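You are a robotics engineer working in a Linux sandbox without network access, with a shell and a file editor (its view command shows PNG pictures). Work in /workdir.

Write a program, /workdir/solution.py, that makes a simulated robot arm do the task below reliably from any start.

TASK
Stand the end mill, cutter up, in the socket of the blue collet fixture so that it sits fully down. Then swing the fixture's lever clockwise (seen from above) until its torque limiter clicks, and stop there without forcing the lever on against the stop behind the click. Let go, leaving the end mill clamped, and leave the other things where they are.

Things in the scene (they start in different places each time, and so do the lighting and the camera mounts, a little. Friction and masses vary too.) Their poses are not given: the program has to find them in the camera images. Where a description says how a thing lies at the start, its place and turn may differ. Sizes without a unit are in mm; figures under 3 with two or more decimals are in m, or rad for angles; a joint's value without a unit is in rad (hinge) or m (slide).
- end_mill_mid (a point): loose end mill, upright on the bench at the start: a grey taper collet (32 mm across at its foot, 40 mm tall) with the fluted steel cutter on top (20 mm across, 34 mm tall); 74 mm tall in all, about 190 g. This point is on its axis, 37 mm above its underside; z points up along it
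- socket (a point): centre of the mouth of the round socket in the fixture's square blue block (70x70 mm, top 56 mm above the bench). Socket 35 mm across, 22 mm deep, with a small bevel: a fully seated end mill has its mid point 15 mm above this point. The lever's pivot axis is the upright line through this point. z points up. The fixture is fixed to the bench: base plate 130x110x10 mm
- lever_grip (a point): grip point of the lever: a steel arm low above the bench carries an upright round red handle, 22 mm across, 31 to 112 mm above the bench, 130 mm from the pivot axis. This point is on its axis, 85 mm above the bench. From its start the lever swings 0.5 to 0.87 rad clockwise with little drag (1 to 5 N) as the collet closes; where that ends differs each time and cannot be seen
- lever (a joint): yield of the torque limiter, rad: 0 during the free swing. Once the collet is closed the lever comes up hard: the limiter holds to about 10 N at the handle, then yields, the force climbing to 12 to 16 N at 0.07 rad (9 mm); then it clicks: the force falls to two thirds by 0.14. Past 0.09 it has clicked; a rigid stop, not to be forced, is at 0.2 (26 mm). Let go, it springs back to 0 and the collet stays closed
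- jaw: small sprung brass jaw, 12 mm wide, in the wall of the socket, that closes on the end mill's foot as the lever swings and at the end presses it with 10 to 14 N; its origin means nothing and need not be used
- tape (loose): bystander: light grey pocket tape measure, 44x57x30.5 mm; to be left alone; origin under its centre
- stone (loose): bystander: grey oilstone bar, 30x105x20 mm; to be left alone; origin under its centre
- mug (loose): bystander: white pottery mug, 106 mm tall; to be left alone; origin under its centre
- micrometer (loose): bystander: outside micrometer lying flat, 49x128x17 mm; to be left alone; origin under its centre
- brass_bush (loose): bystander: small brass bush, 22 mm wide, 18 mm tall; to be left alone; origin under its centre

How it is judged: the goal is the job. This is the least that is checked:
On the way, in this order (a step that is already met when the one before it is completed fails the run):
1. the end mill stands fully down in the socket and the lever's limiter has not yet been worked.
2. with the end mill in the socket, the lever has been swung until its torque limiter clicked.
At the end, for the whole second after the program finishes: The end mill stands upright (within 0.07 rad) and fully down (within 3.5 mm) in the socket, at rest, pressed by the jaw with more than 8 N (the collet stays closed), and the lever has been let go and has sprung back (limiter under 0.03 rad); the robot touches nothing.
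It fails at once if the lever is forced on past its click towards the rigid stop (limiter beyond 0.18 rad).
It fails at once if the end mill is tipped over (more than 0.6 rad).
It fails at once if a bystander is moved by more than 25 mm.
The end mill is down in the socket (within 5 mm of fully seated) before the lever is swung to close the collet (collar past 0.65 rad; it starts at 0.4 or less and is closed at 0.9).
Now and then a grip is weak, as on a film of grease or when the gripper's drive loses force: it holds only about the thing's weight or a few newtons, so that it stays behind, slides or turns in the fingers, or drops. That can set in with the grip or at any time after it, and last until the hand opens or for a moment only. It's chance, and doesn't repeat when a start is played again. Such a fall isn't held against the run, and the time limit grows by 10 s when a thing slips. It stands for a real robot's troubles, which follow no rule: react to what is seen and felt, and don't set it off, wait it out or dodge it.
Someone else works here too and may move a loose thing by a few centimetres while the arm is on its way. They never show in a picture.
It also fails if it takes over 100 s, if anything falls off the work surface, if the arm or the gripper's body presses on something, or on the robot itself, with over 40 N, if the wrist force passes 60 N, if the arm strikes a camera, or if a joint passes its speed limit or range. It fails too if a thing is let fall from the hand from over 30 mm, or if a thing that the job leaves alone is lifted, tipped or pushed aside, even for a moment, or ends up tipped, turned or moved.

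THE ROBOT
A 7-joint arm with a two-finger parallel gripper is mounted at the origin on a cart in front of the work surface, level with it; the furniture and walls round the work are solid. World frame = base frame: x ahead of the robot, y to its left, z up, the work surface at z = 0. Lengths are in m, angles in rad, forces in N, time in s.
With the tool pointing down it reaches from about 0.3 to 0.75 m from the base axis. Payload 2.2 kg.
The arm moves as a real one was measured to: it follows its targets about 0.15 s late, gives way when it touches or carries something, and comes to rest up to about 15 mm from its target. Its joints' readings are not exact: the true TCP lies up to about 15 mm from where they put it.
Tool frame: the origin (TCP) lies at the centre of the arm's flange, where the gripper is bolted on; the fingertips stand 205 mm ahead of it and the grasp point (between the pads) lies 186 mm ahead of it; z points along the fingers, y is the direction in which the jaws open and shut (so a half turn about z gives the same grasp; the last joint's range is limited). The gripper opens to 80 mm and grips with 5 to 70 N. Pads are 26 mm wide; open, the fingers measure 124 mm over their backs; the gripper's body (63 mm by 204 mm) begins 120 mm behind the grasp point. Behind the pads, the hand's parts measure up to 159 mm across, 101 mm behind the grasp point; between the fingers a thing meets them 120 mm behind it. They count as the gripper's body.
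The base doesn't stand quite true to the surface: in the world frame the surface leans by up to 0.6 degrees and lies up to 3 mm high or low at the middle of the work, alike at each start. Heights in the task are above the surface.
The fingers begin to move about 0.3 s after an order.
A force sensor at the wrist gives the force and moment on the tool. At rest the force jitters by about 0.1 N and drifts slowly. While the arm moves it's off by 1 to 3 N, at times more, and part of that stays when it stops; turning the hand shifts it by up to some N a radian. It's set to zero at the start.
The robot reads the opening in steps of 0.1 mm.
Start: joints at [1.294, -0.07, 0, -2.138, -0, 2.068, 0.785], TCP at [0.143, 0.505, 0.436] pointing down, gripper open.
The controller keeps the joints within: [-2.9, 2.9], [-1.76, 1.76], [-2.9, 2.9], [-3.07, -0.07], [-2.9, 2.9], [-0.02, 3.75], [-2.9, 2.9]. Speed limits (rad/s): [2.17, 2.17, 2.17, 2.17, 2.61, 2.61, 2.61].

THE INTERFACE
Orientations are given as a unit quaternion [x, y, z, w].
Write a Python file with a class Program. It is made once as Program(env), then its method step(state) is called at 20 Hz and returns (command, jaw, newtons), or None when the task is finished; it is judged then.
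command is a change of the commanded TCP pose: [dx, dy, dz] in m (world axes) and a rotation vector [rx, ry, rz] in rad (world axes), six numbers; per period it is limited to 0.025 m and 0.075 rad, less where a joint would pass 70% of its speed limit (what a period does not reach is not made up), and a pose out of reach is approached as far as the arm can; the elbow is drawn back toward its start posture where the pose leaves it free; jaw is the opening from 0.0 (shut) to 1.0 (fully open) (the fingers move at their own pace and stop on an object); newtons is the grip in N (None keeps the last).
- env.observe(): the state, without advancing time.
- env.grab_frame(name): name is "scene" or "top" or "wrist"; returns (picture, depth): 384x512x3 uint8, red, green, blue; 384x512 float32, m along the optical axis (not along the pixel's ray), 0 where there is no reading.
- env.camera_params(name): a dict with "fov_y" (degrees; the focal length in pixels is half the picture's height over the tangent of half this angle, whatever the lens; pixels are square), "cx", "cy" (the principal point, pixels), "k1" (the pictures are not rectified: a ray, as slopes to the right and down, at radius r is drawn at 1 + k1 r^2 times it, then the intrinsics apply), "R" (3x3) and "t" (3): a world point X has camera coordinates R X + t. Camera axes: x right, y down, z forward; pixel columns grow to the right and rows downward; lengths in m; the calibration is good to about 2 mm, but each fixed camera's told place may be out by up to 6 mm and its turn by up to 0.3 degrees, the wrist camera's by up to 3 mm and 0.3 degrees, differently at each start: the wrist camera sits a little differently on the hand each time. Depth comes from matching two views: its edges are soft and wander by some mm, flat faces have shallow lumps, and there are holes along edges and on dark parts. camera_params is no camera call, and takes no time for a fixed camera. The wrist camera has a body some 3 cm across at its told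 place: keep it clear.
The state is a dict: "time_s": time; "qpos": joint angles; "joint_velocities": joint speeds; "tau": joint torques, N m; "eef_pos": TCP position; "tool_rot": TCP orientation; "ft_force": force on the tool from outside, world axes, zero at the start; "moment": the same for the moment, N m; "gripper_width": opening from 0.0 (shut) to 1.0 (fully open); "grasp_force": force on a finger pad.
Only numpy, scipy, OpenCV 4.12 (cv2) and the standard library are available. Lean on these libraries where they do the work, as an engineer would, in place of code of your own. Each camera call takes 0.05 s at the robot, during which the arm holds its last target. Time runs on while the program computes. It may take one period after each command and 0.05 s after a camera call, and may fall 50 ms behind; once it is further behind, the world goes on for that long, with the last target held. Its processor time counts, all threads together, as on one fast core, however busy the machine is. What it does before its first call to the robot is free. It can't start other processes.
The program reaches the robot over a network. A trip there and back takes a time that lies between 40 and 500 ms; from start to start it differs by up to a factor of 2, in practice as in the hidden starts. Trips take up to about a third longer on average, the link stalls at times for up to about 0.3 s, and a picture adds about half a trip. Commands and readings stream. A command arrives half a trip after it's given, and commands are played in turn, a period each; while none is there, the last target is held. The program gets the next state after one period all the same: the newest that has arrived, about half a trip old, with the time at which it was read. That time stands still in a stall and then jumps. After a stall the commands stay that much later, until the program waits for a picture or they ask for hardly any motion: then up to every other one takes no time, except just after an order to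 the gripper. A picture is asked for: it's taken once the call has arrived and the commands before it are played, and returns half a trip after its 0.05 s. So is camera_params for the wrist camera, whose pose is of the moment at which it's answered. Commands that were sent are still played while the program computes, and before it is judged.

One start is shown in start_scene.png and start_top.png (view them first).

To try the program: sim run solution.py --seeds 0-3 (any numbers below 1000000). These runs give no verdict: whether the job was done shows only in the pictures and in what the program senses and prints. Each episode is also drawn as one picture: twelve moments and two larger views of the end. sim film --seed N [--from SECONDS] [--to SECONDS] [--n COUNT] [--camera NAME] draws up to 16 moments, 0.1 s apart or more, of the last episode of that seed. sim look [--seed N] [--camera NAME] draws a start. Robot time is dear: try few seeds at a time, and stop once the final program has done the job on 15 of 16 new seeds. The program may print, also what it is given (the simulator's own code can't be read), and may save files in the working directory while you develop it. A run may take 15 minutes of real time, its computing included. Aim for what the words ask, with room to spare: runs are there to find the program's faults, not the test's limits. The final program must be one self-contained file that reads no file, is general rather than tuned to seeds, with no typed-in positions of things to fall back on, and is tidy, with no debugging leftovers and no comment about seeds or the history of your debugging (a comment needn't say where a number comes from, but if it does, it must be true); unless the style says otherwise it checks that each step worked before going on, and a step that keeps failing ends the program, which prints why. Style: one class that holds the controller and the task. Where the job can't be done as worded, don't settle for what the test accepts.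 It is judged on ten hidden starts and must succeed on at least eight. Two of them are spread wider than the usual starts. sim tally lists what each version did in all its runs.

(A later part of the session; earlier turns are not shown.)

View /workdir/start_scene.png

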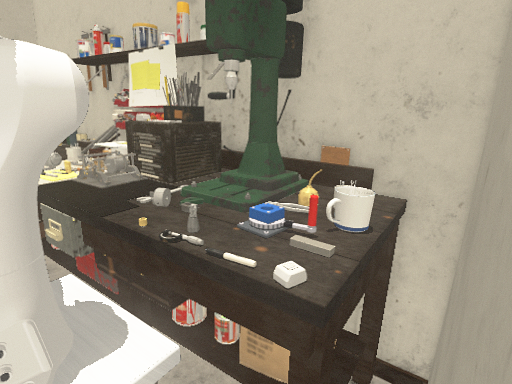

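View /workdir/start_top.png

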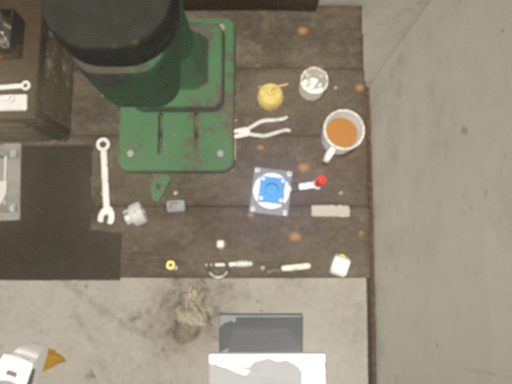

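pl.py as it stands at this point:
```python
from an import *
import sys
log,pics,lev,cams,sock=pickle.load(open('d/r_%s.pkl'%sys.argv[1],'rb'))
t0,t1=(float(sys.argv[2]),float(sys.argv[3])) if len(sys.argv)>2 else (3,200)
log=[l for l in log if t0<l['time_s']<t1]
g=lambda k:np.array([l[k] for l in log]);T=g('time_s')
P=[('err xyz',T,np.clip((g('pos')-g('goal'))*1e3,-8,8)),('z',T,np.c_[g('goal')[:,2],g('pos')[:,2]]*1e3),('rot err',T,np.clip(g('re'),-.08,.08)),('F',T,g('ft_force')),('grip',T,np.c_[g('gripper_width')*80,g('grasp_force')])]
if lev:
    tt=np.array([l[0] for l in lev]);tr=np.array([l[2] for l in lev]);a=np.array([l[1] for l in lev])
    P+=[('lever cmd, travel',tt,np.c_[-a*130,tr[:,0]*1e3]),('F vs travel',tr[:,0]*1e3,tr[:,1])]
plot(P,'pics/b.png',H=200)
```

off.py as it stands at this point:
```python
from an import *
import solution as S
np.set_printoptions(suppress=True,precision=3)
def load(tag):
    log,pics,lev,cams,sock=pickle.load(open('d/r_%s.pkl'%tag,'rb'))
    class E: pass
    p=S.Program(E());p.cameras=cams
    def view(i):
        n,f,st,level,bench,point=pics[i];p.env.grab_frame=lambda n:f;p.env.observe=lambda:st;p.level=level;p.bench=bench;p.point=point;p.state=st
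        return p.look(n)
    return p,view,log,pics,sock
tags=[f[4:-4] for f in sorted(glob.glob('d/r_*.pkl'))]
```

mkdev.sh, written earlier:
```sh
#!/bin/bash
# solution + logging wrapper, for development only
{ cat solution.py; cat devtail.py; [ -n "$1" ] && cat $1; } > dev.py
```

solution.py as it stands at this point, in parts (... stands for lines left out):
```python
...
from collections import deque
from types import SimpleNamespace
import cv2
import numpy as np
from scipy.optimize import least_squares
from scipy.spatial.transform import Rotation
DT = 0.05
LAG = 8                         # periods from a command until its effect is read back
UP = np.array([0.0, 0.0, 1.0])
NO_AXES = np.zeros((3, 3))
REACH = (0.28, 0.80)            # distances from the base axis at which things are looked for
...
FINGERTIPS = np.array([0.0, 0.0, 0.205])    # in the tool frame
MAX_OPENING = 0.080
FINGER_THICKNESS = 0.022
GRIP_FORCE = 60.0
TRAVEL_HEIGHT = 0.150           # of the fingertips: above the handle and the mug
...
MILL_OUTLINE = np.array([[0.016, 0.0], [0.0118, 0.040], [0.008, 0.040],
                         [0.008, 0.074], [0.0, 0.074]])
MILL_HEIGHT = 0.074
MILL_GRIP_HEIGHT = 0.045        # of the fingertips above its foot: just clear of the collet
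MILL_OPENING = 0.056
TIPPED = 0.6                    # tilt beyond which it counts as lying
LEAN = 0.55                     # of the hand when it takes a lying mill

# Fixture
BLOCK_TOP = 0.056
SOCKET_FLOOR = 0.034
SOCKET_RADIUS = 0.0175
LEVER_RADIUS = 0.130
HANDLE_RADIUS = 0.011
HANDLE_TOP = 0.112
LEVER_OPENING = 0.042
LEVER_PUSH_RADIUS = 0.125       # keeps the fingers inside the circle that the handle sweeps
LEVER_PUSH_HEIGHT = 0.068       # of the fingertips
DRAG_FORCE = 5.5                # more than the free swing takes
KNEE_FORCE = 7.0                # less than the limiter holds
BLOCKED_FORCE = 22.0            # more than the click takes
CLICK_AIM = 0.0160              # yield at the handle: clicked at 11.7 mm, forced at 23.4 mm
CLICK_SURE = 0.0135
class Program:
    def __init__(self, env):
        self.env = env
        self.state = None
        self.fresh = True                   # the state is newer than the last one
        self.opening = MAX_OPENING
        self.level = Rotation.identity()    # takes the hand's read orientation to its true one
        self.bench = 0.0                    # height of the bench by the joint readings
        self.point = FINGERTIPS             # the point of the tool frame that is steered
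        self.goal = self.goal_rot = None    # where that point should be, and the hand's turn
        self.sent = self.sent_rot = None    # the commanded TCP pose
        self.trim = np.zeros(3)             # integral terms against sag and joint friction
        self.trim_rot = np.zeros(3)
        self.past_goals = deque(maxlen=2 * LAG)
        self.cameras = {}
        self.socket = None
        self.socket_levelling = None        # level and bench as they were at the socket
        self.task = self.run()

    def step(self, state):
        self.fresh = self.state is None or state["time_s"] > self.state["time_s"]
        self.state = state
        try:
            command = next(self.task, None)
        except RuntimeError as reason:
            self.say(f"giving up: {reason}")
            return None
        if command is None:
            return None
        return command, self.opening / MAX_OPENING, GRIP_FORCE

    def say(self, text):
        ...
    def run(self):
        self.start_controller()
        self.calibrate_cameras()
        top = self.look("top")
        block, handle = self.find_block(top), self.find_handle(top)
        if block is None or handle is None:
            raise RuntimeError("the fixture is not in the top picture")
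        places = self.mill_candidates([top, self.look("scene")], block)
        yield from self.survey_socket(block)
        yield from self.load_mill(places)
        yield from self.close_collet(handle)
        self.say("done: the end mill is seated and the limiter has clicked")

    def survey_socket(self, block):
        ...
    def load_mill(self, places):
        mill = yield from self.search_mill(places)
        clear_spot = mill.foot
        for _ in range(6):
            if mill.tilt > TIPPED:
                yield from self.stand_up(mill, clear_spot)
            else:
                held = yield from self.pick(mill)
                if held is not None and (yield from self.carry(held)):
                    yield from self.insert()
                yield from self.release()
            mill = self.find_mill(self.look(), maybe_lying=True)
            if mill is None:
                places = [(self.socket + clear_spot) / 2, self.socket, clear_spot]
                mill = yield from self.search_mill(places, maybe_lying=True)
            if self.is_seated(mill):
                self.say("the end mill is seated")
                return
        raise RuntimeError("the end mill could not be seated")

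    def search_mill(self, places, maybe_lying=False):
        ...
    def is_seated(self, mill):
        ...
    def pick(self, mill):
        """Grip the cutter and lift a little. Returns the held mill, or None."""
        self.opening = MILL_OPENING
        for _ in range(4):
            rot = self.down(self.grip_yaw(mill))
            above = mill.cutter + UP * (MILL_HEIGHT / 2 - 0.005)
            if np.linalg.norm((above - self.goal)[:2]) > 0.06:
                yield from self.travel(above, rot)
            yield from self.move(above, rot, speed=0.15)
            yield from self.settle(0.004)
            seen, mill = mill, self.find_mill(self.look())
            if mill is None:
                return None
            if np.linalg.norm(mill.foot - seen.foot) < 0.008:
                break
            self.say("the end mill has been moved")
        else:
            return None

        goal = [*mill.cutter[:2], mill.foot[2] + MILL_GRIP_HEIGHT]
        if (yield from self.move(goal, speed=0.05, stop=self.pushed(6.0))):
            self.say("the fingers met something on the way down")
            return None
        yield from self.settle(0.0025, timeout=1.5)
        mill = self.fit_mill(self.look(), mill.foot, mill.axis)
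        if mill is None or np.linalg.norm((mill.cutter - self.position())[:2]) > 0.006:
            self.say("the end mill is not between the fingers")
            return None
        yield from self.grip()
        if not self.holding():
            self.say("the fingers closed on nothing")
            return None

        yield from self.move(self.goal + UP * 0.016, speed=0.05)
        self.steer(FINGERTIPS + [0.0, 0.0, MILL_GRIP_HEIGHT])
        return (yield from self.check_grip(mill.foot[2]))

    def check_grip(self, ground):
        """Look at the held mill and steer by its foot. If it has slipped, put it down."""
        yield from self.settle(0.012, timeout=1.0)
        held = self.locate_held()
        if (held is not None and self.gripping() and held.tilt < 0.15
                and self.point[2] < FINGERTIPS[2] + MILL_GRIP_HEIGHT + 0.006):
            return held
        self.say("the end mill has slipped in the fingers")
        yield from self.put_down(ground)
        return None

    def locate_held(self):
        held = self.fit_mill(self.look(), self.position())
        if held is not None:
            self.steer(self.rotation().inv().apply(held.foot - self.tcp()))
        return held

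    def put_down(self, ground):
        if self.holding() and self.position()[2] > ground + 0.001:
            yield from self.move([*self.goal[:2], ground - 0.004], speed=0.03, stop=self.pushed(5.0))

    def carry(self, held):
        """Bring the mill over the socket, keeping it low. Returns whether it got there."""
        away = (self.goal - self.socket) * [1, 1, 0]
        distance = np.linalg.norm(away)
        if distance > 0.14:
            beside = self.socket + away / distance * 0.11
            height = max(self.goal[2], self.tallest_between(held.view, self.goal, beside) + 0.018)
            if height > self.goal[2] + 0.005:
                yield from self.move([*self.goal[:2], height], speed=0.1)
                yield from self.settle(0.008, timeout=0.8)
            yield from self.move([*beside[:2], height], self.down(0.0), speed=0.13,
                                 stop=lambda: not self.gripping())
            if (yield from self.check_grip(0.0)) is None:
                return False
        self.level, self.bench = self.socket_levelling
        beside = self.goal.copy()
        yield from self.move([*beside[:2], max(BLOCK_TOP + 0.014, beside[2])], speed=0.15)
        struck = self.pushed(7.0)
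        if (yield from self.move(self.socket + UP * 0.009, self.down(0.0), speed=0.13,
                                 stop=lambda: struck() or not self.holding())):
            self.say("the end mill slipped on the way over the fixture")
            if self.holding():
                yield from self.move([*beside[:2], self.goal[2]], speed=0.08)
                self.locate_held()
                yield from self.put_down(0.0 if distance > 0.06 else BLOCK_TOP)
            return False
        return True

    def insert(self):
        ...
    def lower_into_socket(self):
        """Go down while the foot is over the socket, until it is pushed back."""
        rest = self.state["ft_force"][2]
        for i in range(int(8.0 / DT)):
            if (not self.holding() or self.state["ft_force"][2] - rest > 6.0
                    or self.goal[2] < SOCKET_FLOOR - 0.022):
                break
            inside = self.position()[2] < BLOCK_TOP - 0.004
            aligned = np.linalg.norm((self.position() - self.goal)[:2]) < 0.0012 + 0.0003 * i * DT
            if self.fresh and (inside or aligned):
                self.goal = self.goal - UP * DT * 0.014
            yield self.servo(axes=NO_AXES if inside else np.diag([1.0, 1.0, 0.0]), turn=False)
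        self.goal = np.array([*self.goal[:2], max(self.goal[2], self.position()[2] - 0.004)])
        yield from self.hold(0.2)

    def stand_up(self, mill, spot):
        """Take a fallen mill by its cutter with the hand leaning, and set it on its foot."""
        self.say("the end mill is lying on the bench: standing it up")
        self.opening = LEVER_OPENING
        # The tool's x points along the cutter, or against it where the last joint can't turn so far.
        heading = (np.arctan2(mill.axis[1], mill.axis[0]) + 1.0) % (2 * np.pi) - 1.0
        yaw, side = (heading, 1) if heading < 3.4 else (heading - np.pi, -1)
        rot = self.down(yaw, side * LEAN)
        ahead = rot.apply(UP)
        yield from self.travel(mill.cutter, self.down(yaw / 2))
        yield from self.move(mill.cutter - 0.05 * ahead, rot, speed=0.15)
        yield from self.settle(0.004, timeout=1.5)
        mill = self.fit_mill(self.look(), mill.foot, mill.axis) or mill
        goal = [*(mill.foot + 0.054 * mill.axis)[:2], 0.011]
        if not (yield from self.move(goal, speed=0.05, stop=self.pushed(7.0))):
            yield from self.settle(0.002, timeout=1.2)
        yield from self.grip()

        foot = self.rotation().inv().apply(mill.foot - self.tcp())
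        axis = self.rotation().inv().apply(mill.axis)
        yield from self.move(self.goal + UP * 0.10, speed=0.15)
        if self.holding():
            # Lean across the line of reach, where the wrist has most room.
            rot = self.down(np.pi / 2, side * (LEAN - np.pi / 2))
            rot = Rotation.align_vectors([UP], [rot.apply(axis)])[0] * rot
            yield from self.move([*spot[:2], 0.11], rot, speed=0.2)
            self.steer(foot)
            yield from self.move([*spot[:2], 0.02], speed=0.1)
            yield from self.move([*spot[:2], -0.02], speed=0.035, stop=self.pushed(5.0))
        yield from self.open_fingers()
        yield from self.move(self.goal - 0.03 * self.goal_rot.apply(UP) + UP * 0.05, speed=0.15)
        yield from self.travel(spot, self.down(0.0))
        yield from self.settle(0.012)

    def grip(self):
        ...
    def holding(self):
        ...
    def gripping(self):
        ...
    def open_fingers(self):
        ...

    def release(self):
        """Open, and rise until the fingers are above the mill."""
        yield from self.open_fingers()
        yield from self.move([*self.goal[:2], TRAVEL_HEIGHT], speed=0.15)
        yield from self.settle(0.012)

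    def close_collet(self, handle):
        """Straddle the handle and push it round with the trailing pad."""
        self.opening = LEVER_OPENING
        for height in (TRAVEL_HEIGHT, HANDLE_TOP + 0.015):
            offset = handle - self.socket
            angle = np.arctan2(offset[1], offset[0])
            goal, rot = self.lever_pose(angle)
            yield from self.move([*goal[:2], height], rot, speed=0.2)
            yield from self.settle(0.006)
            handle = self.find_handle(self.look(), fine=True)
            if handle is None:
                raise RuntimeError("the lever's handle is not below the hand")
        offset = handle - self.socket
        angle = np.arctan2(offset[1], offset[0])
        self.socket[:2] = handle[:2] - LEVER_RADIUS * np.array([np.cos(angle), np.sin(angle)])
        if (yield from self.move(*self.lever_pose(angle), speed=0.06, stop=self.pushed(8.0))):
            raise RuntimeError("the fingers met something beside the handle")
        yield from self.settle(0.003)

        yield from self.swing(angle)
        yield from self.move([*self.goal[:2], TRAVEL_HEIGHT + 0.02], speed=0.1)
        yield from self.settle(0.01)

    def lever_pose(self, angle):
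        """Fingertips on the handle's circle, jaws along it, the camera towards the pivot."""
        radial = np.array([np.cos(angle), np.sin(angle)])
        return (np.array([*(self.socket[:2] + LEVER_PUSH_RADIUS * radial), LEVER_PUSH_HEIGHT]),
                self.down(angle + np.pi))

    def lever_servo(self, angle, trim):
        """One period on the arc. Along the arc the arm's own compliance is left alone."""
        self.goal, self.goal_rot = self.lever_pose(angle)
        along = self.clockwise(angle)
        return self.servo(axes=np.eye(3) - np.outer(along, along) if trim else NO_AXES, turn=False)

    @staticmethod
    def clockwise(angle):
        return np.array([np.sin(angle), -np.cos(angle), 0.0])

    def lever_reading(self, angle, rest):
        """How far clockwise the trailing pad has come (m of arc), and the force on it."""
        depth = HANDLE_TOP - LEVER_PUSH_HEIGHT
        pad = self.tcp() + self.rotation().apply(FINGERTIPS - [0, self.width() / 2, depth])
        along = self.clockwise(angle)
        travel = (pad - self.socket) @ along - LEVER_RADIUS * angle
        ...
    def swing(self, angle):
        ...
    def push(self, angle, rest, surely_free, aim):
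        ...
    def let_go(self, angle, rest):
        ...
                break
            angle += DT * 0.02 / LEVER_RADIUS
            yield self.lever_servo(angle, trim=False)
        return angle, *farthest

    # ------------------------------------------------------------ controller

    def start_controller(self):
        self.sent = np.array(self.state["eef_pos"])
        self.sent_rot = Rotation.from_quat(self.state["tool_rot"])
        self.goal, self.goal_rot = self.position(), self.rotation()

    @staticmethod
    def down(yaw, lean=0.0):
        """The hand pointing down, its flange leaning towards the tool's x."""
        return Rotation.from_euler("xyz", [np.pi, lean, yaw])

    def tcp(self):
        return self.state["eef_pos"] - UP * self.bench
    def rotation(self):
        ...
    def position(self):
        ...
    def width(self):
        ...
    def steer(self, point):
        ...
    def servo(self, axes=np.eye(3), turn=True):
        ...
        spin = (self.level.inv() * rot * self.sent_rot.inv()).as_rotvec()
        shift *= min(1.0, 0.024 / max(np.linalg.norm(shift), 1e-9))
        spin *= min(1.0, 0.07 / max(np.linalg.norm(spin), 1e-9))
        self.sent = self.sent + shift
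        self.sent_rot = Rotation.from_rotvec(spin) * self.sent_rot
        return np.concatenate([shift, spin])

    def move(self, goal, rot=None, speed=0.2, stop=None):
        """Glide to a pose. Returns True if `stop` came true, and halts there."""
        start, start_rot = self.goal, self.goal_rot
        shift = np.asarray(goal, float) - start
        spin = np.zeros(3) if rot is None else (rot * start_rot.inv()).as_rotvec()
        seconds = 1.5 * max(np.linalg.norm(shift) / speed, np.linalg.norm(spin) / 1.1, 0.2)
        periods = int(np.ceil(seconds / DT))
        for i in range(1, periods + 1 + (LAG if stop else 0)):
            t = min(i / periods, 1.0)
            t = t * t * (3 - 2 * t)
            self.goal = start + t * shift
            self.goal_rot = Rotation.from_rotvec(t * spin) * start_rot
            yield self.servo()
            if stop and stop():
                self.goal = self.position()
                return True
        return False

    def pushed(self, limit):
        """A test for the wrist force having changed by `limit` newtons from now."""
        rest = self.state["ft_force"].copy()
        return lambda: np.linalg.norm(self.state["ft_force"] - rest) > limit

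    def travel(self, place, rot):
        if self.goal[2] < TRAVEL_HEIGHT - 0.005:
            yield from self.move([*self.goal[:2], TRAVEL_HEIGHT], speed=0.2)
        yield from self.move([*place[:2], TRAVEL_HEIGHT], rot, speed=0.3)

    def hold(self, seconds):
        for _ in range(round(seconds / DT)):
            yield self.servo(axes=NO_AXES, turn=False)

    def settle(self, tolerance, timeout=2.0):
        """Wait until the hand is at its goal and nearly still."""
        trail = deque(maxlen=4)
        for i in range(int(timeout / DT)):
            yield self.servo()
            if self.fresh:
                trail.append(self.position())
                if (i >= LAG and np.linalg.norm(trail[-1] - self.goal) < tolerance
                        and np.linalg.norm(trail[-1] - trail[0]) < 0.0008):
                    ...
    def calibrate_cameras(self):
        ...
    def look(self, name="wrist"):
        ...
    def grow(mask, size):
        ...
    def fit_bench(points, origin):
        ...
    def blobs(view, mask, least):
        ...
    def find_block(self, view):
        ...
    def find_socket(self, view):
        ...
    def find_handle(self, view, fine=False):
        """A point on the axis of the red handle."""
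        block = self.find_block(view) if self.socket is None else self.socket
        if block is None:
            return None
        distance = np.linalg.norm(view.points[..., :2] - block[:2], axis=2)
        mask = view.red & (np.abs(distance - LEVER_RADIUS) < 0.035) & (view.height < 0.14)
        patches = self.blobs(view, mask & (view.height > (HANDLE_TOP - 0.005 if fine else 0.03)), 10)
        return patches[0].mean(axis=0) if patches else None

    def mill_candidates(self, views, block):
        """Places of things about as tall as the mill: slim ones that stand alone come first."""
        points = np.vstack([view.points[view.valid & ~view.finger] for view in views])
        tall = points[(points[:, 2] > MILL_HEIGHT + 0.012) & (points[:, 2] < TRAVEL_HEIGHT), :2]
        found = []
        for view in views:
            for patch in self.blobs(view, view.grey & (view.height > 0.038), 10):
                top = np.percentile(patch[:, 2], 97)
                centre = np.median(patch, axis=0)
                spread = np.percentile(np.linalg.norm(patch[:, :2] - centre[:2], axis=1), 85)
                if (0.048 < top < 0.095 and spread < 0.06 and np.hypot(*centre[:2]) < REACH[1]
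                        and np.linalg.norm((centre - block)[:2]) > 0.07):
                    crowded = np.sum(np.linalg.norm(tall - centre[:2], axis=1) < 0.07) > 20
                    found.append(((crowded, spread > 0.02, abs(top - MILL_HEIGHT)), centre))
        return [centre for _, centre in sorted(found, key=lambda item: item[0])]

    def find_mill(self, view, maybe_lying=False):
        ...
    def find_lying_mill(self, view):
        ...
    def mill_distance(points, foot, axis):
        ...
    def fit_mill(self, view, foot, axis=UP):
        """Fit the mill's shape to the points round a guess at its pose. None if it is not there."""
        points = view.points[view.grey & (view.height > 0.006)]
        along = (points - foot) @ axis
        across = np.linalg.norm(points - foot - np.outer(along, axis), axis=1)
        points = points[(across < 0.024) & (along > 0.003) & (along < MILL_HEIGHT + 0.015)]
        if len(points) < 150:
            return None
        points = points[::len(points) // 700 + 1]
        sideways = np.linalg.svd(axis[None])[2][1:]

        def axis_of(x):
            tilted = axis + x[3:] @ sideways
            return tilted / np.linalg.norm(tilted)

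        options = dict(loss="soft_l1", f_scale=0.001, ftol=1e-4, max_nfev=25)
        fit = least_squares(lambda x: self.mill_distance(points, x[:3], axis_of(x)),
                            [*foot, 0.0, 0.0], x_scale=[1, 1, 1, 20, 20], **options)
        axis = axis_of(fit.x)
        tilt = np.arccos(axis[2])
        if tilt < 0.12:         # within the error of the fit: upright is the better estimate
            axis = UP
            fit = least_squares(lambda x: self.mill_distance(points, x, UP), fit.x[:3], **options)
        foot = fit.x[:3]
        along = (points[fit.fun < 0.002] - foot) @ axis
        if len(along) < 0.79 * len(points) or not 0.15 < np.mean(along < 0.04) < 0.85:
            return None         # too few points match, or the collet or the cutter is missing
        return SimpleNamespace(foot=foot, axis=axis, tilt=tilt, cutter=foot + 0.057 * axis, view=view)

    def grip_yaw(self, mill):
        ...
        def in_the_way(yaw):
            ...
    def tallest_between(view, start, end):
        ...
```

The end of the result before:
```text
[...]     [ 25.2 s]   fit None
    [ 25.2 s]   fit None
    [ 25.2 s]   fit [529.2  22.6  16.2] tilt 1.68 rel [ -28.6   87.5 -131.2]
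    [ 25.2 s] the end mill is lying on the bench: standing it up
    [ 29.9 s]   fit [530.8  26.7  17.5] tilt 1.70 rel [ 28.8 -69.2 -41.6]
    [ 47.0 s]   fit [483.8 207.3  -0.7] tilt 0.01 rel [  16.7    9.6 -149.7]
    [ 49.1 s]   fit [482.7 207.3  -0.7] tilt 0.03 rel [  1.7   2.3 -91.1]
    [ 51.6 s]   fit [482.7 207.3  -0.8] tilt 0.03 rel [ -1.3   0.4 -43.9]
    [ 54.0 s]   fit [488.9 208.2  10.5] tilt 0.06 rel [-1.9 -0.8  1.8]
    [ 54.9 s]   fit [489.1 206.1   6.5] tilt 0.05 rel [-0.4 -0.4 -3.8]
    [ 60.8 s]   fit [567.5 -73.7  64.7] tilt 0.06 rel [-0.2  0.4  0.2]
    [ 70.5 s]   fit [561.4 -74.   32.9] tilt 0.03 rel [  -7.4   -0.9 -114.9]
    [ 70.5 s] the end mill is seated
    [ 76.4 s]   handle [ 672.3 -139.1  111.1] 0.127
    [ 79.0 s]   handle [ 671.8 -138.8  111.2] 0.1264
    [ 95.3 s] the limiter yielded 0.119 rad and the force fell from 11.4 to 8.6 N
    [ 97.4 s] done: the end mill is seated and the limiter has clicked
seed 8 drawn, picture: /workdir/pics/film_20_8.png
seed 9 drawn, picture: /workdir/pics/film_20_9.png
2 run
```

```bash
cd /workdir; python3 pl.py 1727 26 90; cp pics/b.png pics/c.png; python3 pl.py 1726 44 100; sim film --seed 8 --from 31 --to 48 --n 12
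```

View /workdir/pics/c.png

View /workdir/pics/b.png

```text
picture: /workdir/pics/part_0_8.png
```

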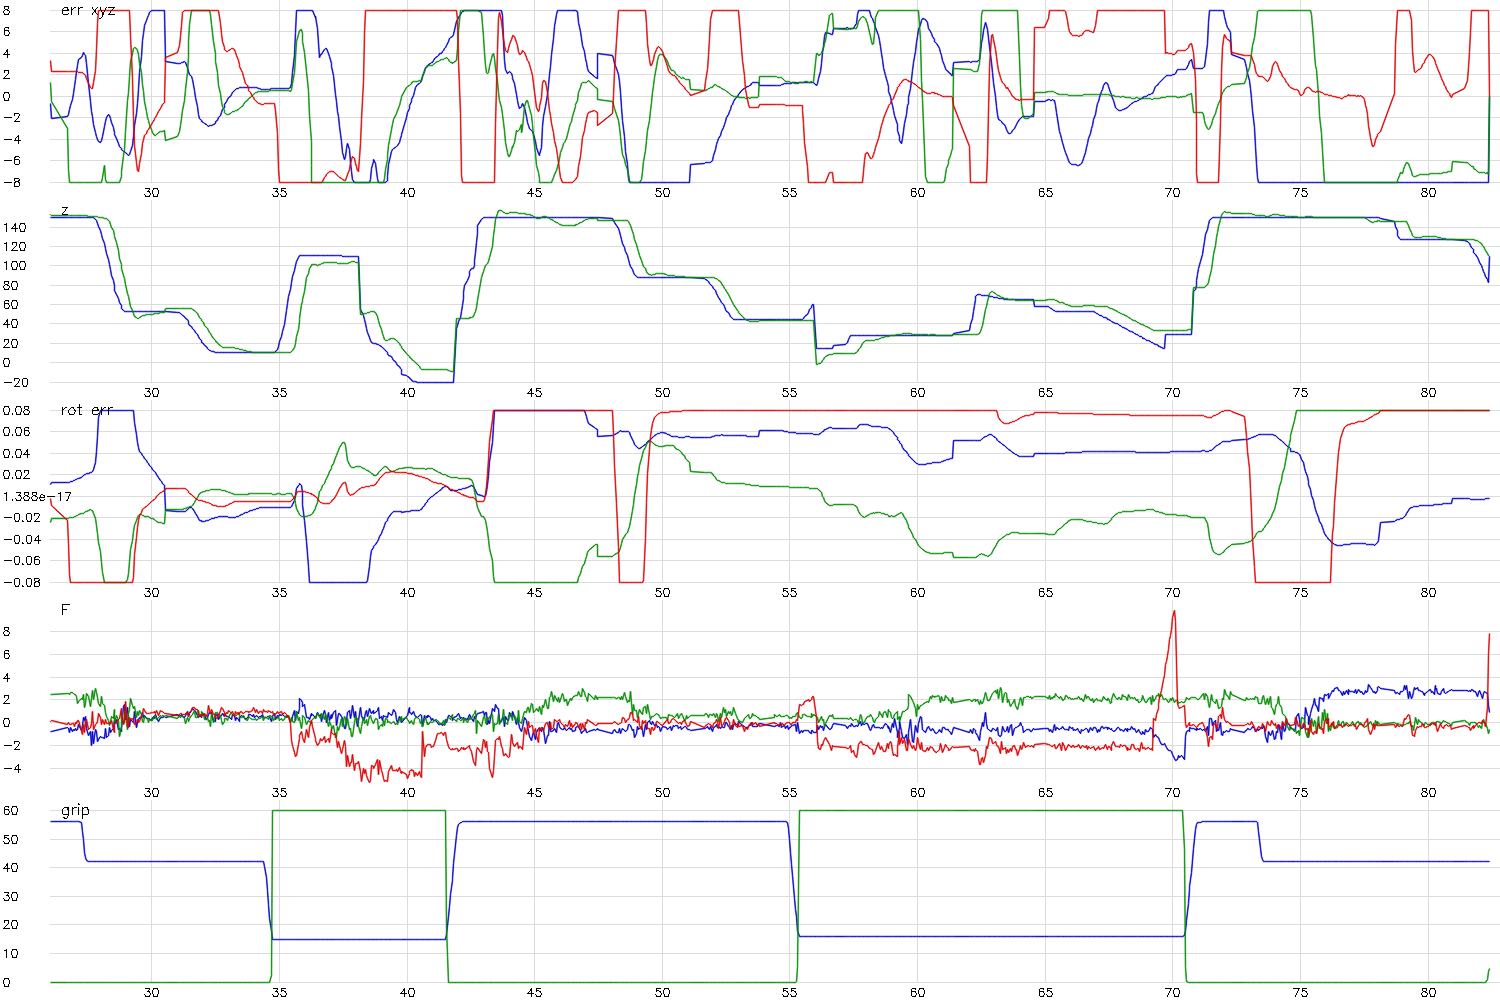

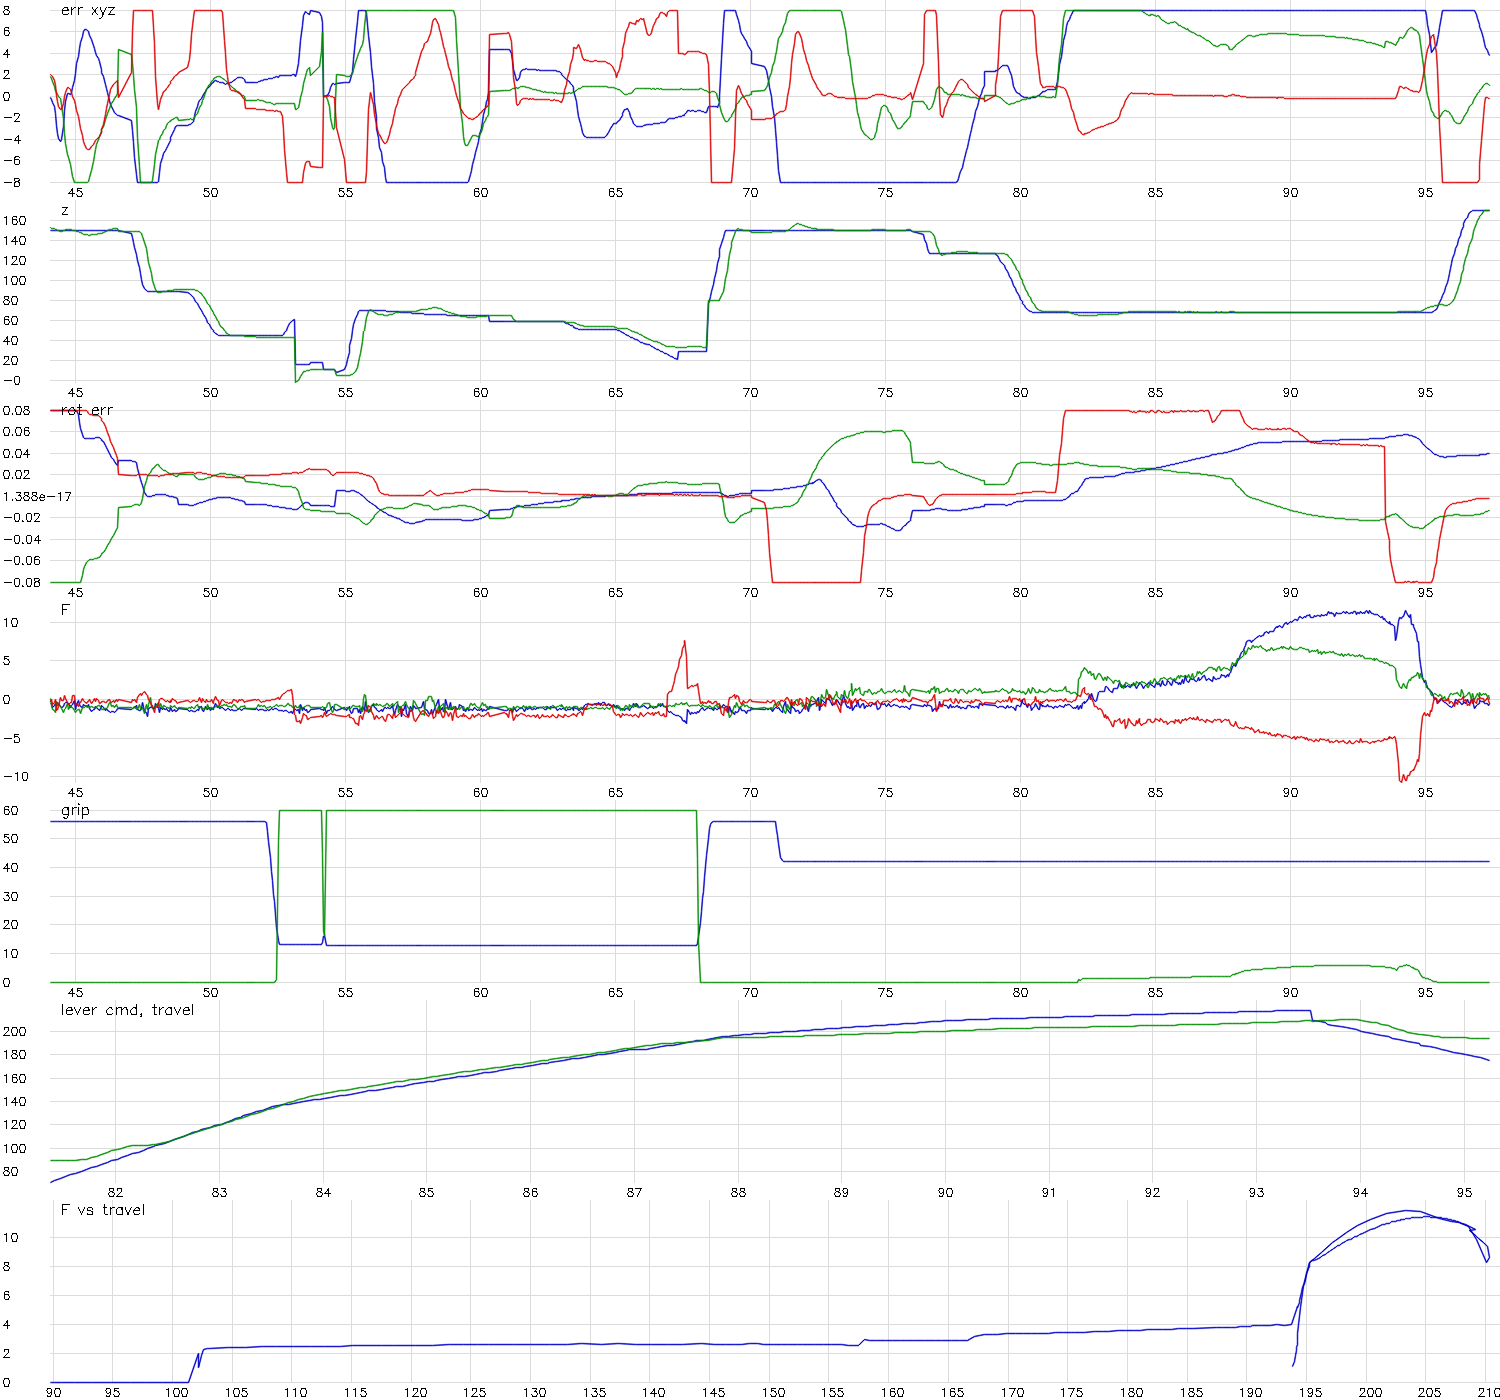

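```bash
cd /workdir; python3 - <<'E'
s=open('solution.py').read()
def between(a,b,new):
    global s
    i=s.index(a);j=s.index(b,i);s=s[:i]+new+s[j:]
def rep(a,b):
    global s
    assert a in s,a
    s=s.replace(a,b)
# resync
rep("        self.start_controller()\n","        self.take_over()\n        self.goal, self.goal_rot = self.position(), self.rotation()\n")
between("    def start_controller","    @staticmethod\n    def down",'''    def take_over(self):
        """Count commands from the pose in which the arm now rests."""
        self.sent = np.array(self.state["eef_pos"])
        self.sent_rot = Rotation.from_quat(self.state["tool_rot"])
        self.trim, self.trim_rot = np.zeros(3), np.zeros(3)
        self.past_goals.clear()

''')
rep("    def move(self, goal, rot=None, speed=0.2, stop=None):","    def move(self, goal, rot=None, speed=0.2, turn_rate=1.1, stop=None):")
rep("np.linalg.norm(spin) / 1.1","np.linalg.norm(spin) / turn_rate")
between("    def travel(self","    def hold(self",'''    def travel(self, place, rot):
        if self.goal[2] < TRAVEL_HEIGHT - 0.005:
            yield from self.move([*self.goal[:2], TRAVEL_HEIGHT], speed=0.2)
        yield from self.move([*place[:2], TRAVEL_HEIGHT], rot, speed=0.3)

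    def swivel(self, goal, rot):
        """A move into or out of a lean, in which the wrist's speed limit may cut commands short."""
        yield from self.move(goal, rot, speed=0.15, turn_rate=0.8)
        yield from self.hold(0.7)
        if (self.goal_rot * self.rotation().inv()).magnitude() > 0.07:
            self.take_over()

''')
rep("        yield from self.move(mill.cutter - 0.05 * ahead, rot, speed=0.15)\n        yield from self.settle(0.004, timeout=1.5)","        yield from self.swivel(mill.cutter - 0.05 * ahead, rot)\n        yield from self.settle(0.004, timeout=1.0)")
rep("            yield from self.move([*spot[:2], 0.11], rot, speed=0.2)","            yield from self.swivel([*spot[:2], 0.11], rot)")
rep("""        yield from self.move(self.goal - 0.03 * self.goal_rot.apply(UP) + UP * 0.05, speed=0.15)
        yield from self.travel(spot, self.down(0.0))
""","""        yield from self.move(self.goal - 0.03 * self.goal_rot.apply(UP) + UP * 0.07, speed=0.2)
        yield from self.swivel([*spot[:2], TRAVEL_HEIGHT], self.down(0.6))
""")
# carry
between("    def carry(self","        self.level, self.bench = self.socket_levelling",'''    def carry(self):
        """Bring the mill over the socket, keeping it low. Returns whether it got there."""
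        for _ in range(3):
            away = (self.goal - self.socket) * [1, 1, 0]
            distance = np.linalg.norm(away)
            if distance < 0.14:
                break
            beside = self.socket + away / distance * 0.11
            height = max(self.goal[2], self.tallest_between(self.goal, beside) + 0.018)
            if height > self.goal[2] + 0.006:
                yield from self.move([*self.goal[:2], height], speed=0.1)
                yield from self.settle(0.008, timeout=0.8)
            yield from self.move([*beside[:2], height], self.down(0.0), speed=0.13,
                                 stop=lambda: not self.gripping())
            if not (yield from self.check_grip(0.0)):
                return False
''')
rep("""                held = yield from self.pick(mill)
                if held is not None and (yield from self.carry(held)):
""","""                if (yield from self.pick(mill)) and (yield from self.carry()):
""")
i=s.index("    def pick(");j=s.index("    def locate_held")
b=s[i:j].replace("return None","return False").replace("return held","return True").replace("Returns the held mill, or None.","Returns whether the mill came along.")
s=s[:i]+b+s[j:]
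rep("                self.goal = self.goal - UP * DT * 0.014","                self.goal = self.goal - UP * DT * (0.018 if inside else 0.008)")
rep("for i in range(int(8.0 / DT)):","for i in range(int(10.0 / DT)):")
rep("        self.cameras = {}\n","        self.cameras = {}\n        self.sightings = deque(maxlen=4)    # the latest fits of the mill, with their pictures\n")
rep("        return SimpleNamespace(foot=foot, axis=axis, tilt=tilt, cutter=foot + 0.057 * axis, view=view)\n","""        self.sightings.append(SimpleNamespace(foot=foot, axis=axis, tilt=tilt, view=view,
                                              cutter=foot + 0.057 * axis))
        return self.sightings[-1]
""")
i=s.index("    @staticmethod\n    def tallest_between")
s=s[:i]+'''    def tallest_between(self, start, end):
        """The height of what lies in the carried mill's way."""
        way = (end - start)[:2]
        tallest = 0.0
        for mill in self.sightings:
            view = mill.view
            points = view.points[view.valid & ~view.finger & (view.height > 0.003)]
            offsets = points[:, :2] - start[:2]
            share = np.clip(offsets @ way / (way @ way), 0, 1)
            points = points[(np.linalg.norm(offsets - np.outer(share, way), axis=1) < 0.028)
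                            & (np.linalg.norm(offsets, axis=1) > 0.03) & (points[:, 2] < 0.12)]
            heights = np.sort(points[self.mill_distance(points, mill.foot, mill.axis) > 0.012, 2])
            if len(heights) >= 20:
                tallest = max(tallest, heights[-20])
        return tallest
'''
# lever approach
between("    def close_collet","    def lever_pose",'''    def close_collet(self, handle):
        """Straddle the handle and push it round with the trailing pad."""
        self.opening = LEVER_OPENING
        angle = self.bearing(handle)
        goal, rot = self.lever_pose(angle)
        yield from self.move([*goal[:2], TRAVEL_HEIGHT - 0.005], rot)
        for _ in range(5):
            yield from self.settle(0.006)
            angle = self.survey_lever()
            goal, rot = self.lever_pose(angle)
            yield from self.move([*goal[:2], HANDLE_TOP + 0.015], rot, speed=0.1)
            yield from self.settle(0.003)
            if np.linalg.norm(self.position() - self.goal) > 0.005:
                continue
            if not (yield from self.move(goal, speed=0.05, stop=self.pushed(7.0))):
                break
            self.say("the fingers met something beside the handle")
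            yield from self.move([*self.goal[:2], HANDLE_TOP + 0.025], speed=0.1)
        else:
            raise RuntimeError("the fingers could not be put round the handle")
        yield from self.swing(angle)
        yield from self.move([*self.goal[:2], TRAVEL_HEIGHT + 0.02], speed=0.12)
        yield from self.settle(0.012)

    def survey_lever(self):
        """Measure the handle and the pivot with the hand turned for the push. Returns the angle."""
        view = self.look()
        handle, mill = self.find_handle(view, fine=True), self.find_mill(view)
        if handle is None:
            raise RuntimeError("the lever's handle is not below the hand")
        if mill is not None and np.linalg.norm((mill.foot - self.socket)[:2]) < 0.012:
            self.socket[:2] = mill.foot[:2]
        angle = self.bearing(handle)
        self.socket[:2] = handle[:2] - LEVER_RADIUS * np.array([np.cos(angle), np.sin(angle)])
        return angle

    def bearing(self, handle):
        return np.arctan2(handle[1] - self.socket[1], handle[0] - self.socket[0])

''')
between("        mask = view.red & (np.abs(distance","    def mill_candidates",'''        mask = view.red & (np.abs(distance - LEVER_RADIUS) < 0.035) & (view.height > 0.03)
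        patches = self.blobs(view, mask, 10)
        if not patches:
            return None
        handle = np.median(patches[0], axis=0)
        if not fine:
            return handle
        cap = view.points[view.valid & (np.abs(view.height - HANDLE_TOP) < 0.004)]
        cap = cap[np.linalg.norm(cap[:, :2] - handle[:2], axis=1) < 2.2 * HANDLE_RADIUS]
        return cap.mean(axis=0) if len(cap) > 100 else None

''')
rep('"""A point on the axis of the red handle."""','"""Roughly where the red handle is or, if `fine`, the centre of its top."""')
rep("SOCKET_RADIUS = 0.0175","SOCKET_RADIUS = 0.0175")
open('solution.py','w').write(s)
E
cat > o4.py <<'E'
from off import *
for t in tags:
    p,view,log,pics,sock=load(t);p.socket=sock
    for i in (-2,-1):
        v=view(i);h=p.find_handle(v,fine=True);m=p.find_mill(v)
        if h is not None: 
            cap=v.valid&(abs(v.height-.112)<.003)&(np.linalg.norm(v.points[...,:2]-h[:2],axis=2)<.007)
            print(t,(h*1e3).round(1),None if m is None else np.linalg.norm((h-m.foot)[:2]).round(4),np.median(cv2.cvtColor(pics[i][1][0],cv2.COLOR_RGB2HSV)[cap],0),np.median(cv2.cvtColor(pics[0][1][0],cv2.COLOR_RGB2HSV)[view(0).red&(view(0).height>.05)],0),(view(0).red&(view(0).height>.03)).sum())
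E
python3 o4.py; ./mkdev.sh; sim run dev.py --seeds 10-15 | grep -v "^seed.*drawn"
```

```text
1244 [ 641.6 -135.8  111.9] 0.1295 [  2. 255. 255.] [  4. 255. 255.] 80
1244 [ 642.  -135.7  111.8] 0.1292 [  1. 255. 255.] [  4. 255. 255.] 80
1245 [650.8 -91.1 111.7] 0.1287 [  4. 255. 255.] [  4. 255. 254.] 37
1245 [651.2 -91.5 111.7] 0.1288 [  3. 255. 255.] [  4. 255. 254.] 37
1337 [602.7 -80.1 111.7] 0.1275 [  0. 255. 255.] [  3.  245.5 246.5] 34
1337 [602.  -80.  111.8] 0.1277 [  0. 255. 255.] [  3.  245.5 246.5] 34
1340 [ 603.6 -125.6  111.2] 0.1279 [  2. 231. 239.] [  4. 206. 255.] 45
1340 [ 603.  -124.9  111.3] 0.127 [  2. 231. 239.] [  4. 206. 255.] 45
1341 [ 659.1 -169.5  111.2] 0.1276 [  2. 239. 250.] [  5. 218. 255.] 75
1341 [ 659.9 -169.4  111.3] 0.1282 [  3. 243. 253.] [  5. 218. 255.] 75
1348 [ 671.2 -140.6  111.5] 0.1296 [  3. 255. 253.] [  4. 213. 252.] 64
1348 [ 670.9 -140.8  111.5] 0.1294 [  3. 255. 242.] [  4. 213. 252.] 64
1372 [ 610.1 -114.3  111.2] 0.1253 [  1. 255. 247.] [  3. 177. 255.] 44
1372 [ 610.6 -113.9  111.2] 0.126 [  1. 255. 248.] [  3. 177. 255.] 44
1375 [ 564.4 -112.4  111.4] 0.1265 [  2. 247. 206.] [  4. 197. 255.] 60
1375 [ 564.6 -112.6  111.4] 0.1271 [  2. 244. 207.] [  4. 197. 255.] 60
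1495 [636.  -47.2 111.7] None [  8. 255. 255.] [  6. 201. 255.] 36
1496 [ 671.8 -140.8  111.2] None [  4. 237. 255.] [  4. 209. 255.] 35
1726 [ 672.5 -139.   111.3] 0.1283 [  4. 208. 255.] [  4. 209. 255.] 35
1726 [ 671.9 -139.   111.3] 0.1288 [  4. 211. 255.] [  4. 209. 255.] 35
1727 [633.3 -52.1 111.7] 0.1263 [  1. 255. 252.] [  5.  208.5 255. ] 46
seed 10: ran (53.77 s, 0.05 s of it while the program computed)
  peaks (forces smoothed over 0.04 s; joint_speed as a share of its limit): {'wrist_N': 15.25, 'joint_speed': 0.45}
  printed:
    TAG 1846
    [  0.5 s]   handle [ 619.4 -205.9   93.6] 
    [  5.9 s]   socket [590.1 -80.9  56. ]
    [  7.7 s]   socket [590.1 -80.5  56. ]
    [ 10.3 s]   fit [477.1 114.   -0.6] tilt 0.00 rel [  26.8    3.7 -154.2]
    [ 12.3 s]   fit [477.8 114.5  -0.3] tilt 0.03 rel [  1.4  -0.4 -90.3]
    [ 15.1 s]   fit [477.4 114.6  -0.5] tilt 0.04 rel [ -0.7   0.4 -45.8]
    [ 17.8 s]   fit [483.7 118.1   7.6] tilt 0.05 rel [-0.9  1.7  0.4]
    [ 20.4 s]   fit [536.5  15.1  16.6] tilt 0.08 rel [-0.5  0.4 -0. ]
    [ 24.0 s]   fit [590.8 -80.7  65.2] tilt 0.08 rel [ 0.5  0.4 -0.1]
    [ 31.2 s]   fit [588.4 -80.3  33.7] tilt 0.04 rel [  -7.6    2.5 -114.9]
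    [ 31.2 s] the end mill is seated
    [ 34.8 s]   handle [ 624.  -208.1  111.6] 0.132
    [ 34.8 s]   fit [589.  -84.8  33.5] tilt 0.01 rel [ -33.4  112.3 -108.8]
    [ 50.0 s] the limiter yielded 0.119 rad and the force fell from 12.5 to 10.7 N
    [ 52.1 s] done: the end mill is seated and the limiter has clicked
seed 11: ran (83.97 s, 0.05 s of it while the program computed)
  peaks (forces smoothed over 0.04 s; joint_speed as a share of its limit): {'wrist_N': 14.46, 'joint_speed': 0.47}
  printed:
    TAG 1848
    [  0.5 s]   handle [ 513.5 -185.8   95.8] 
    [  5.1 s]   socket [521.6 -59.9  56. ]
    [  7.0 s]   socket [521.1 -60.2  56. ]
    [ 10.4 s]   fit [434.8 299.   -2. ] tilt 0.01 rel [  31.4    4.9 -152.7]
    [ 13.3 s]   fit [436.2 300.4  -2.1] tilt 0.03 rel [  0.3   1.9 -89.3]
    [ 16.0 s]   fit [436.2 300.7  -1.7] tilt 0.04 rel [ -1.    0.3 -46. ]
    [ 18.5 s]   fit [441.7 302.9   5.3] tilt 0.05 rel [-1.1 -1.  -0.3]
    [ 23.3 s]   fit [462.6 120.2  23. ] tilt 0.03 rel [ 1.3 -0.3 -0.2]
    [ 23.3 s] the end mill has slipped in the fingers
    [ 28.0 s]   fit [469.1 123.1  -0.9] tilt 0.01 rel [  -5.9   -1.7 -149.2]
    [ 31.1 s]   fit [470.1 122.6  -1. ] tilt 0.03 rel [  0.1  -0.1 -88.2]
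    [ 33.6 s]   fit [469.7 122.5  -0.7] tilt 0.03 rel [ -1.3   0.1 -43.8]
    [ 36.3 s]   fit [475.2 123.2   8.9] tilt 0.04 rel [-1.1 -1.5  1.4]
    [ 38.9 s]   fit [491.4  47.8  18.4] tilt 0.06 rel [-0.1  0.6  0. ]
    [ 39.7 s] the end mill slipped on the way over the fixture
    [ 42.4 s]   fit [493.7  47.5  -0.9] tilt 0.01 rel [   1.1   -2.5 -158.4]
    [ 45.4 s]   fit [494.5  47.3  -0.9] tilt 0.02 rel [  0.3  -0.1 -88.5]
    [ 47.9 s]   fit [494.4  47.5  -0.7] tilt 0.02 rel [ -0.9   0.3 -43.9]
    [ 50.4 s]   fit [500.3  47.1   9.4] tilt 0.04 rel [-1.  -1.1  1.7]
    [ 54.1 s]   fit [522.7 -59.5  64.4] tilt 0.07 rel [-0.1  0.5 -0.2]
    [ 60.9 s]   fit [519.2 -60.5  33.1] tilt 0.02 rel [  -8.4   -1.3 -115.3]
    [ 60.9 s] the end mill is seated
    [ 64.6 s]   handle [ 525.2 -189.7  111.3] 0.1296
    [ 64.6 s]   fit [522.1 -63.2  33.3] tilt 0.01 rel [   8.9  121.2 -110. ]
    [ 80.3 s] the limiter yielded 0.115 rad and the force fell from 11.5 to 9.5 N
    [ 82.4 s] done: the end mill is seated and the limiter has clicked
seed 12: ran (51.51 s, 0.05 s of it while the program computed)
  peaks (forces smoothed over 0.04 s; joint_speed as a share of its limit): {'wrist_N': 15.43, 'joint_speed': 0.48}
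  printed:
    TAG 1847
    [  0.4 s]   handle [550.4 -97.2  93.9] 
    [  4.6 s]   socket [555.   28.7  56. ]
    [  6.5 s]   socket [555.   28.2  56. ]
    [  9.0 s]   fit [447.4 219.5  -1.2] tilt 0.01 rel [  25.7   -3.7 -153.8]
    [ 11.2 s]   fit [446.8 220.5  -0.7] tilt 0.02 rel [  1.5   1.5 -90.7]
    [ 13.8 s]   fit [446.3 220.4  -0.7] tilt 0.02 rel [ -1.3  -0.4 -43.6]
    [ 16.1 s]   fit [451.4 223.9   9.4] tilt 0.04 rel [-1.5  0.4  1.8]
    [ 19.2 s]   fit [500.  125.3  17.1] tilt 0.05 rel [-0.1  0.4  0. ]
    [ 22.6 s]   fit [554.8  28.1  65. ] tilt 0.05 rel [-0.1  0.   0. ]
    [ 29.1 s]   fit [553.3  28.   33.2] tilt 0.01 rel [  -8.     0.2 -115.7]
    [ 29.1 s] the end mill is seated
    [ 33.5 s]   handle [559.1 -99.1 111.4] 0.1273
    [ 33.5 s]   fit [553.5  27.7  33.2] tilt 0.02 rel [   1.7  122.3 -110.5]
    [ 48.0 s] the limiter yielded 0.115 rad and the force fell from 10.9 to 8.6 N
    [ 50.0 s] done: the end mill is seated and the limiter has clicked
seed 13: ran (51.03 s, 0.11 s of it while the program computed)
  peaks (forces smoothed over 0.04 s; joint_speed as a share of its limit): {'wrist_N': 14.87, 'joint_speed': 0.46}; upsets: ['end_mill was moved 32 mm at 2.4 s']
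  printed:
    TAG 1845
    [  0.5 s]   handle [557.9 -83.7  90.1] 
    [  4.5 s]   socket [556.3  41.2  56. ]
    [  6.5 s]   socket [556.1  41.1  56. ]
    [  8.8 s]   fit [479.9 186.5  -1.1] tilt 0.04 rel [  -2.5  -31.1 -152.3]
    [ 11.8 s]   fit [480.2 186.3  -0.9] tilt 0.02 rel [  0.1  -0.6 -89. ]
    [ 14.4 s]   fit [479.9 186.4  -0.7] tilt 0.03 rel [ -1.5   0.2 -44. ]
    [ 16.9 s]   fit [485.4 186.2   9.1] tilt 0.05 rel [-1.3 -2.1  1.1]
    [ 18.9 s]   fit [509.1 137.8  15.3] tilt 0.07 rel [-0.5  0.2 -0. ]
    [ 22.5 s]   fit [556.8  40.6  64.2] tilt 0.07 rel [-0.   0.3 -0.1]
    [ 29.6 s]   fit [553.9  40.9  33. ] tilt 0.02 rel [  -7.3   -2.1 -114. ]
    [ 29.6 s] the end mill is seated
    [ 33.6 s]   handle [559.5 -86.1 111. ] 0.1273
    [ 33.6 s]   fit [556.4  41.2  33.1] tilt 0.01 rel [  -2.8  124.6 -111.4]
    [ 47.6 s] the limiter yielded 0.117 rad and the force fell from 11.4 to 8.8 N
    [ 49.5 s] done: the end mill is seated and the limiter has clicked
seed 14: ran (56.13 s)
  peaks (forces smoothed over 0.04 s; joint_speed as a share of its limit): {'wrist_N': 15.5, 'joint_speed': 0.44}
  printed:
    TAG 1891
    [  0.4 s]   handle [ 580.7 -153.3   85.3] 
    [  4.5 s]   socket [496.2 -65.1  56. ]
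    [  6.1 s]   socket [496.3 -64.1  56. ]
    [  9.3 s]   fit [447.6 284.1  -1.8] tilt 0.03 rel [  30.1    2.3 -152.3]
    [ 12.2 s]   fit [448.2 285.7  -1.6] tilt 0.04 rel [ -0.2   2.4 -89.9]
    [ 14.7 s]   fit [447.9 286.   -1.4] tilt 0.04 rel [ -1.3  -0.2 -45.5]
    [ 17.3 s]   fit [453.3 288.5   5.1] tilt 0.05 rel [-1.5 -0.3 -0.6]
    [ 21.5 s]   fit [477.8  48.1  20.3] tilt 0.03 rel [ 0.8 -0.2 -0.1]
    [ 25.1 s]   fit [496.5 -64.3  64.5] tilt 0.05 rel [-0.8  0.  -0.1]
    [ 31.7 s]   fit [497.7 -64.   32.9] tilt 0.01 rel [  -8.5   -0.6 -115. ]
    [ 31.7 s] the end mill is seated
    [ 36.4 s]   handle [ 585.1 -158.5  111.2] 0.1296
    [ 36.4 s]   fit [501.4 -63.2  33.3] tilt 0.03 rel [ -82.2   90.4 -110.6]
    [ 52.6 s] the limiter yielded 0.119 rad and the force fell from 13.0 to 10.5 N
    [ 54.5 s] done: the end mill is seated and the limiter has clicked
seed 15: ran (49.68 s)
  peaks (forces smoothed over 0.04 s; joint_speed as a share of its limit): {'wrist_N': 15.97, 'joint_speed': 0.45}
  printed:
    TAG 1894
    [  0.3 s]   handle [ 634.8 -162.6   80.8] 
    [  5.4 s]   socket [611.4 -37.3  56. ]
    [  7.4 s]   socket [612.  -36.7  56. ]
    [  9.9 s]   fit [494.3  78.6  -0.6] tilt 0.01 rel [  30.1    7.8 -152.8]
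    [ 11.7 s]   fit [494.7  78.9  -0.5] tilt 0.01 rel [  1.   -0.1 -89.6]
    [ 14.1 s]   fit [494.7  79.   -0.7] tilt 0.01 rel [ -0.1  -0.3 -46.6]
    [ 16.5 s]   fit [500.9  83.    5.1] tilt 0.03 rel [ 0.1  2.5 -2.4]
    [ 18.3 s]   fit [537.2  41.5  16.2] tilt 0.05 rel [-0.4  0.1  0.1]
    [ 21.7 s]   fit [611.8 -36.2  65.1] tilt 0.04 rel [ 0.1  0.7 -0.2]
    [ 28.3 s]   fit [610.2 -36.6  33.3] tilt 0.02 rel [  -6.3    3.  -115.6]
    [ 28.3 s] the end mill is seated
    [ 31.4 s]   handle [ 632.4 -163.4  111.5] 0.1283
    [ 31.4 s]   fit [607.7 -38.7  33.5] tilt 0.01 rel [ -27.1  115.6 -110.2]
    [ 46.1 s] the limiter yielded 0.123 rad and the force fell from 12.0 to 9.2 N
    [ 48.1 s] done: the end mill is seated and the limiter has clicked
6 run
```

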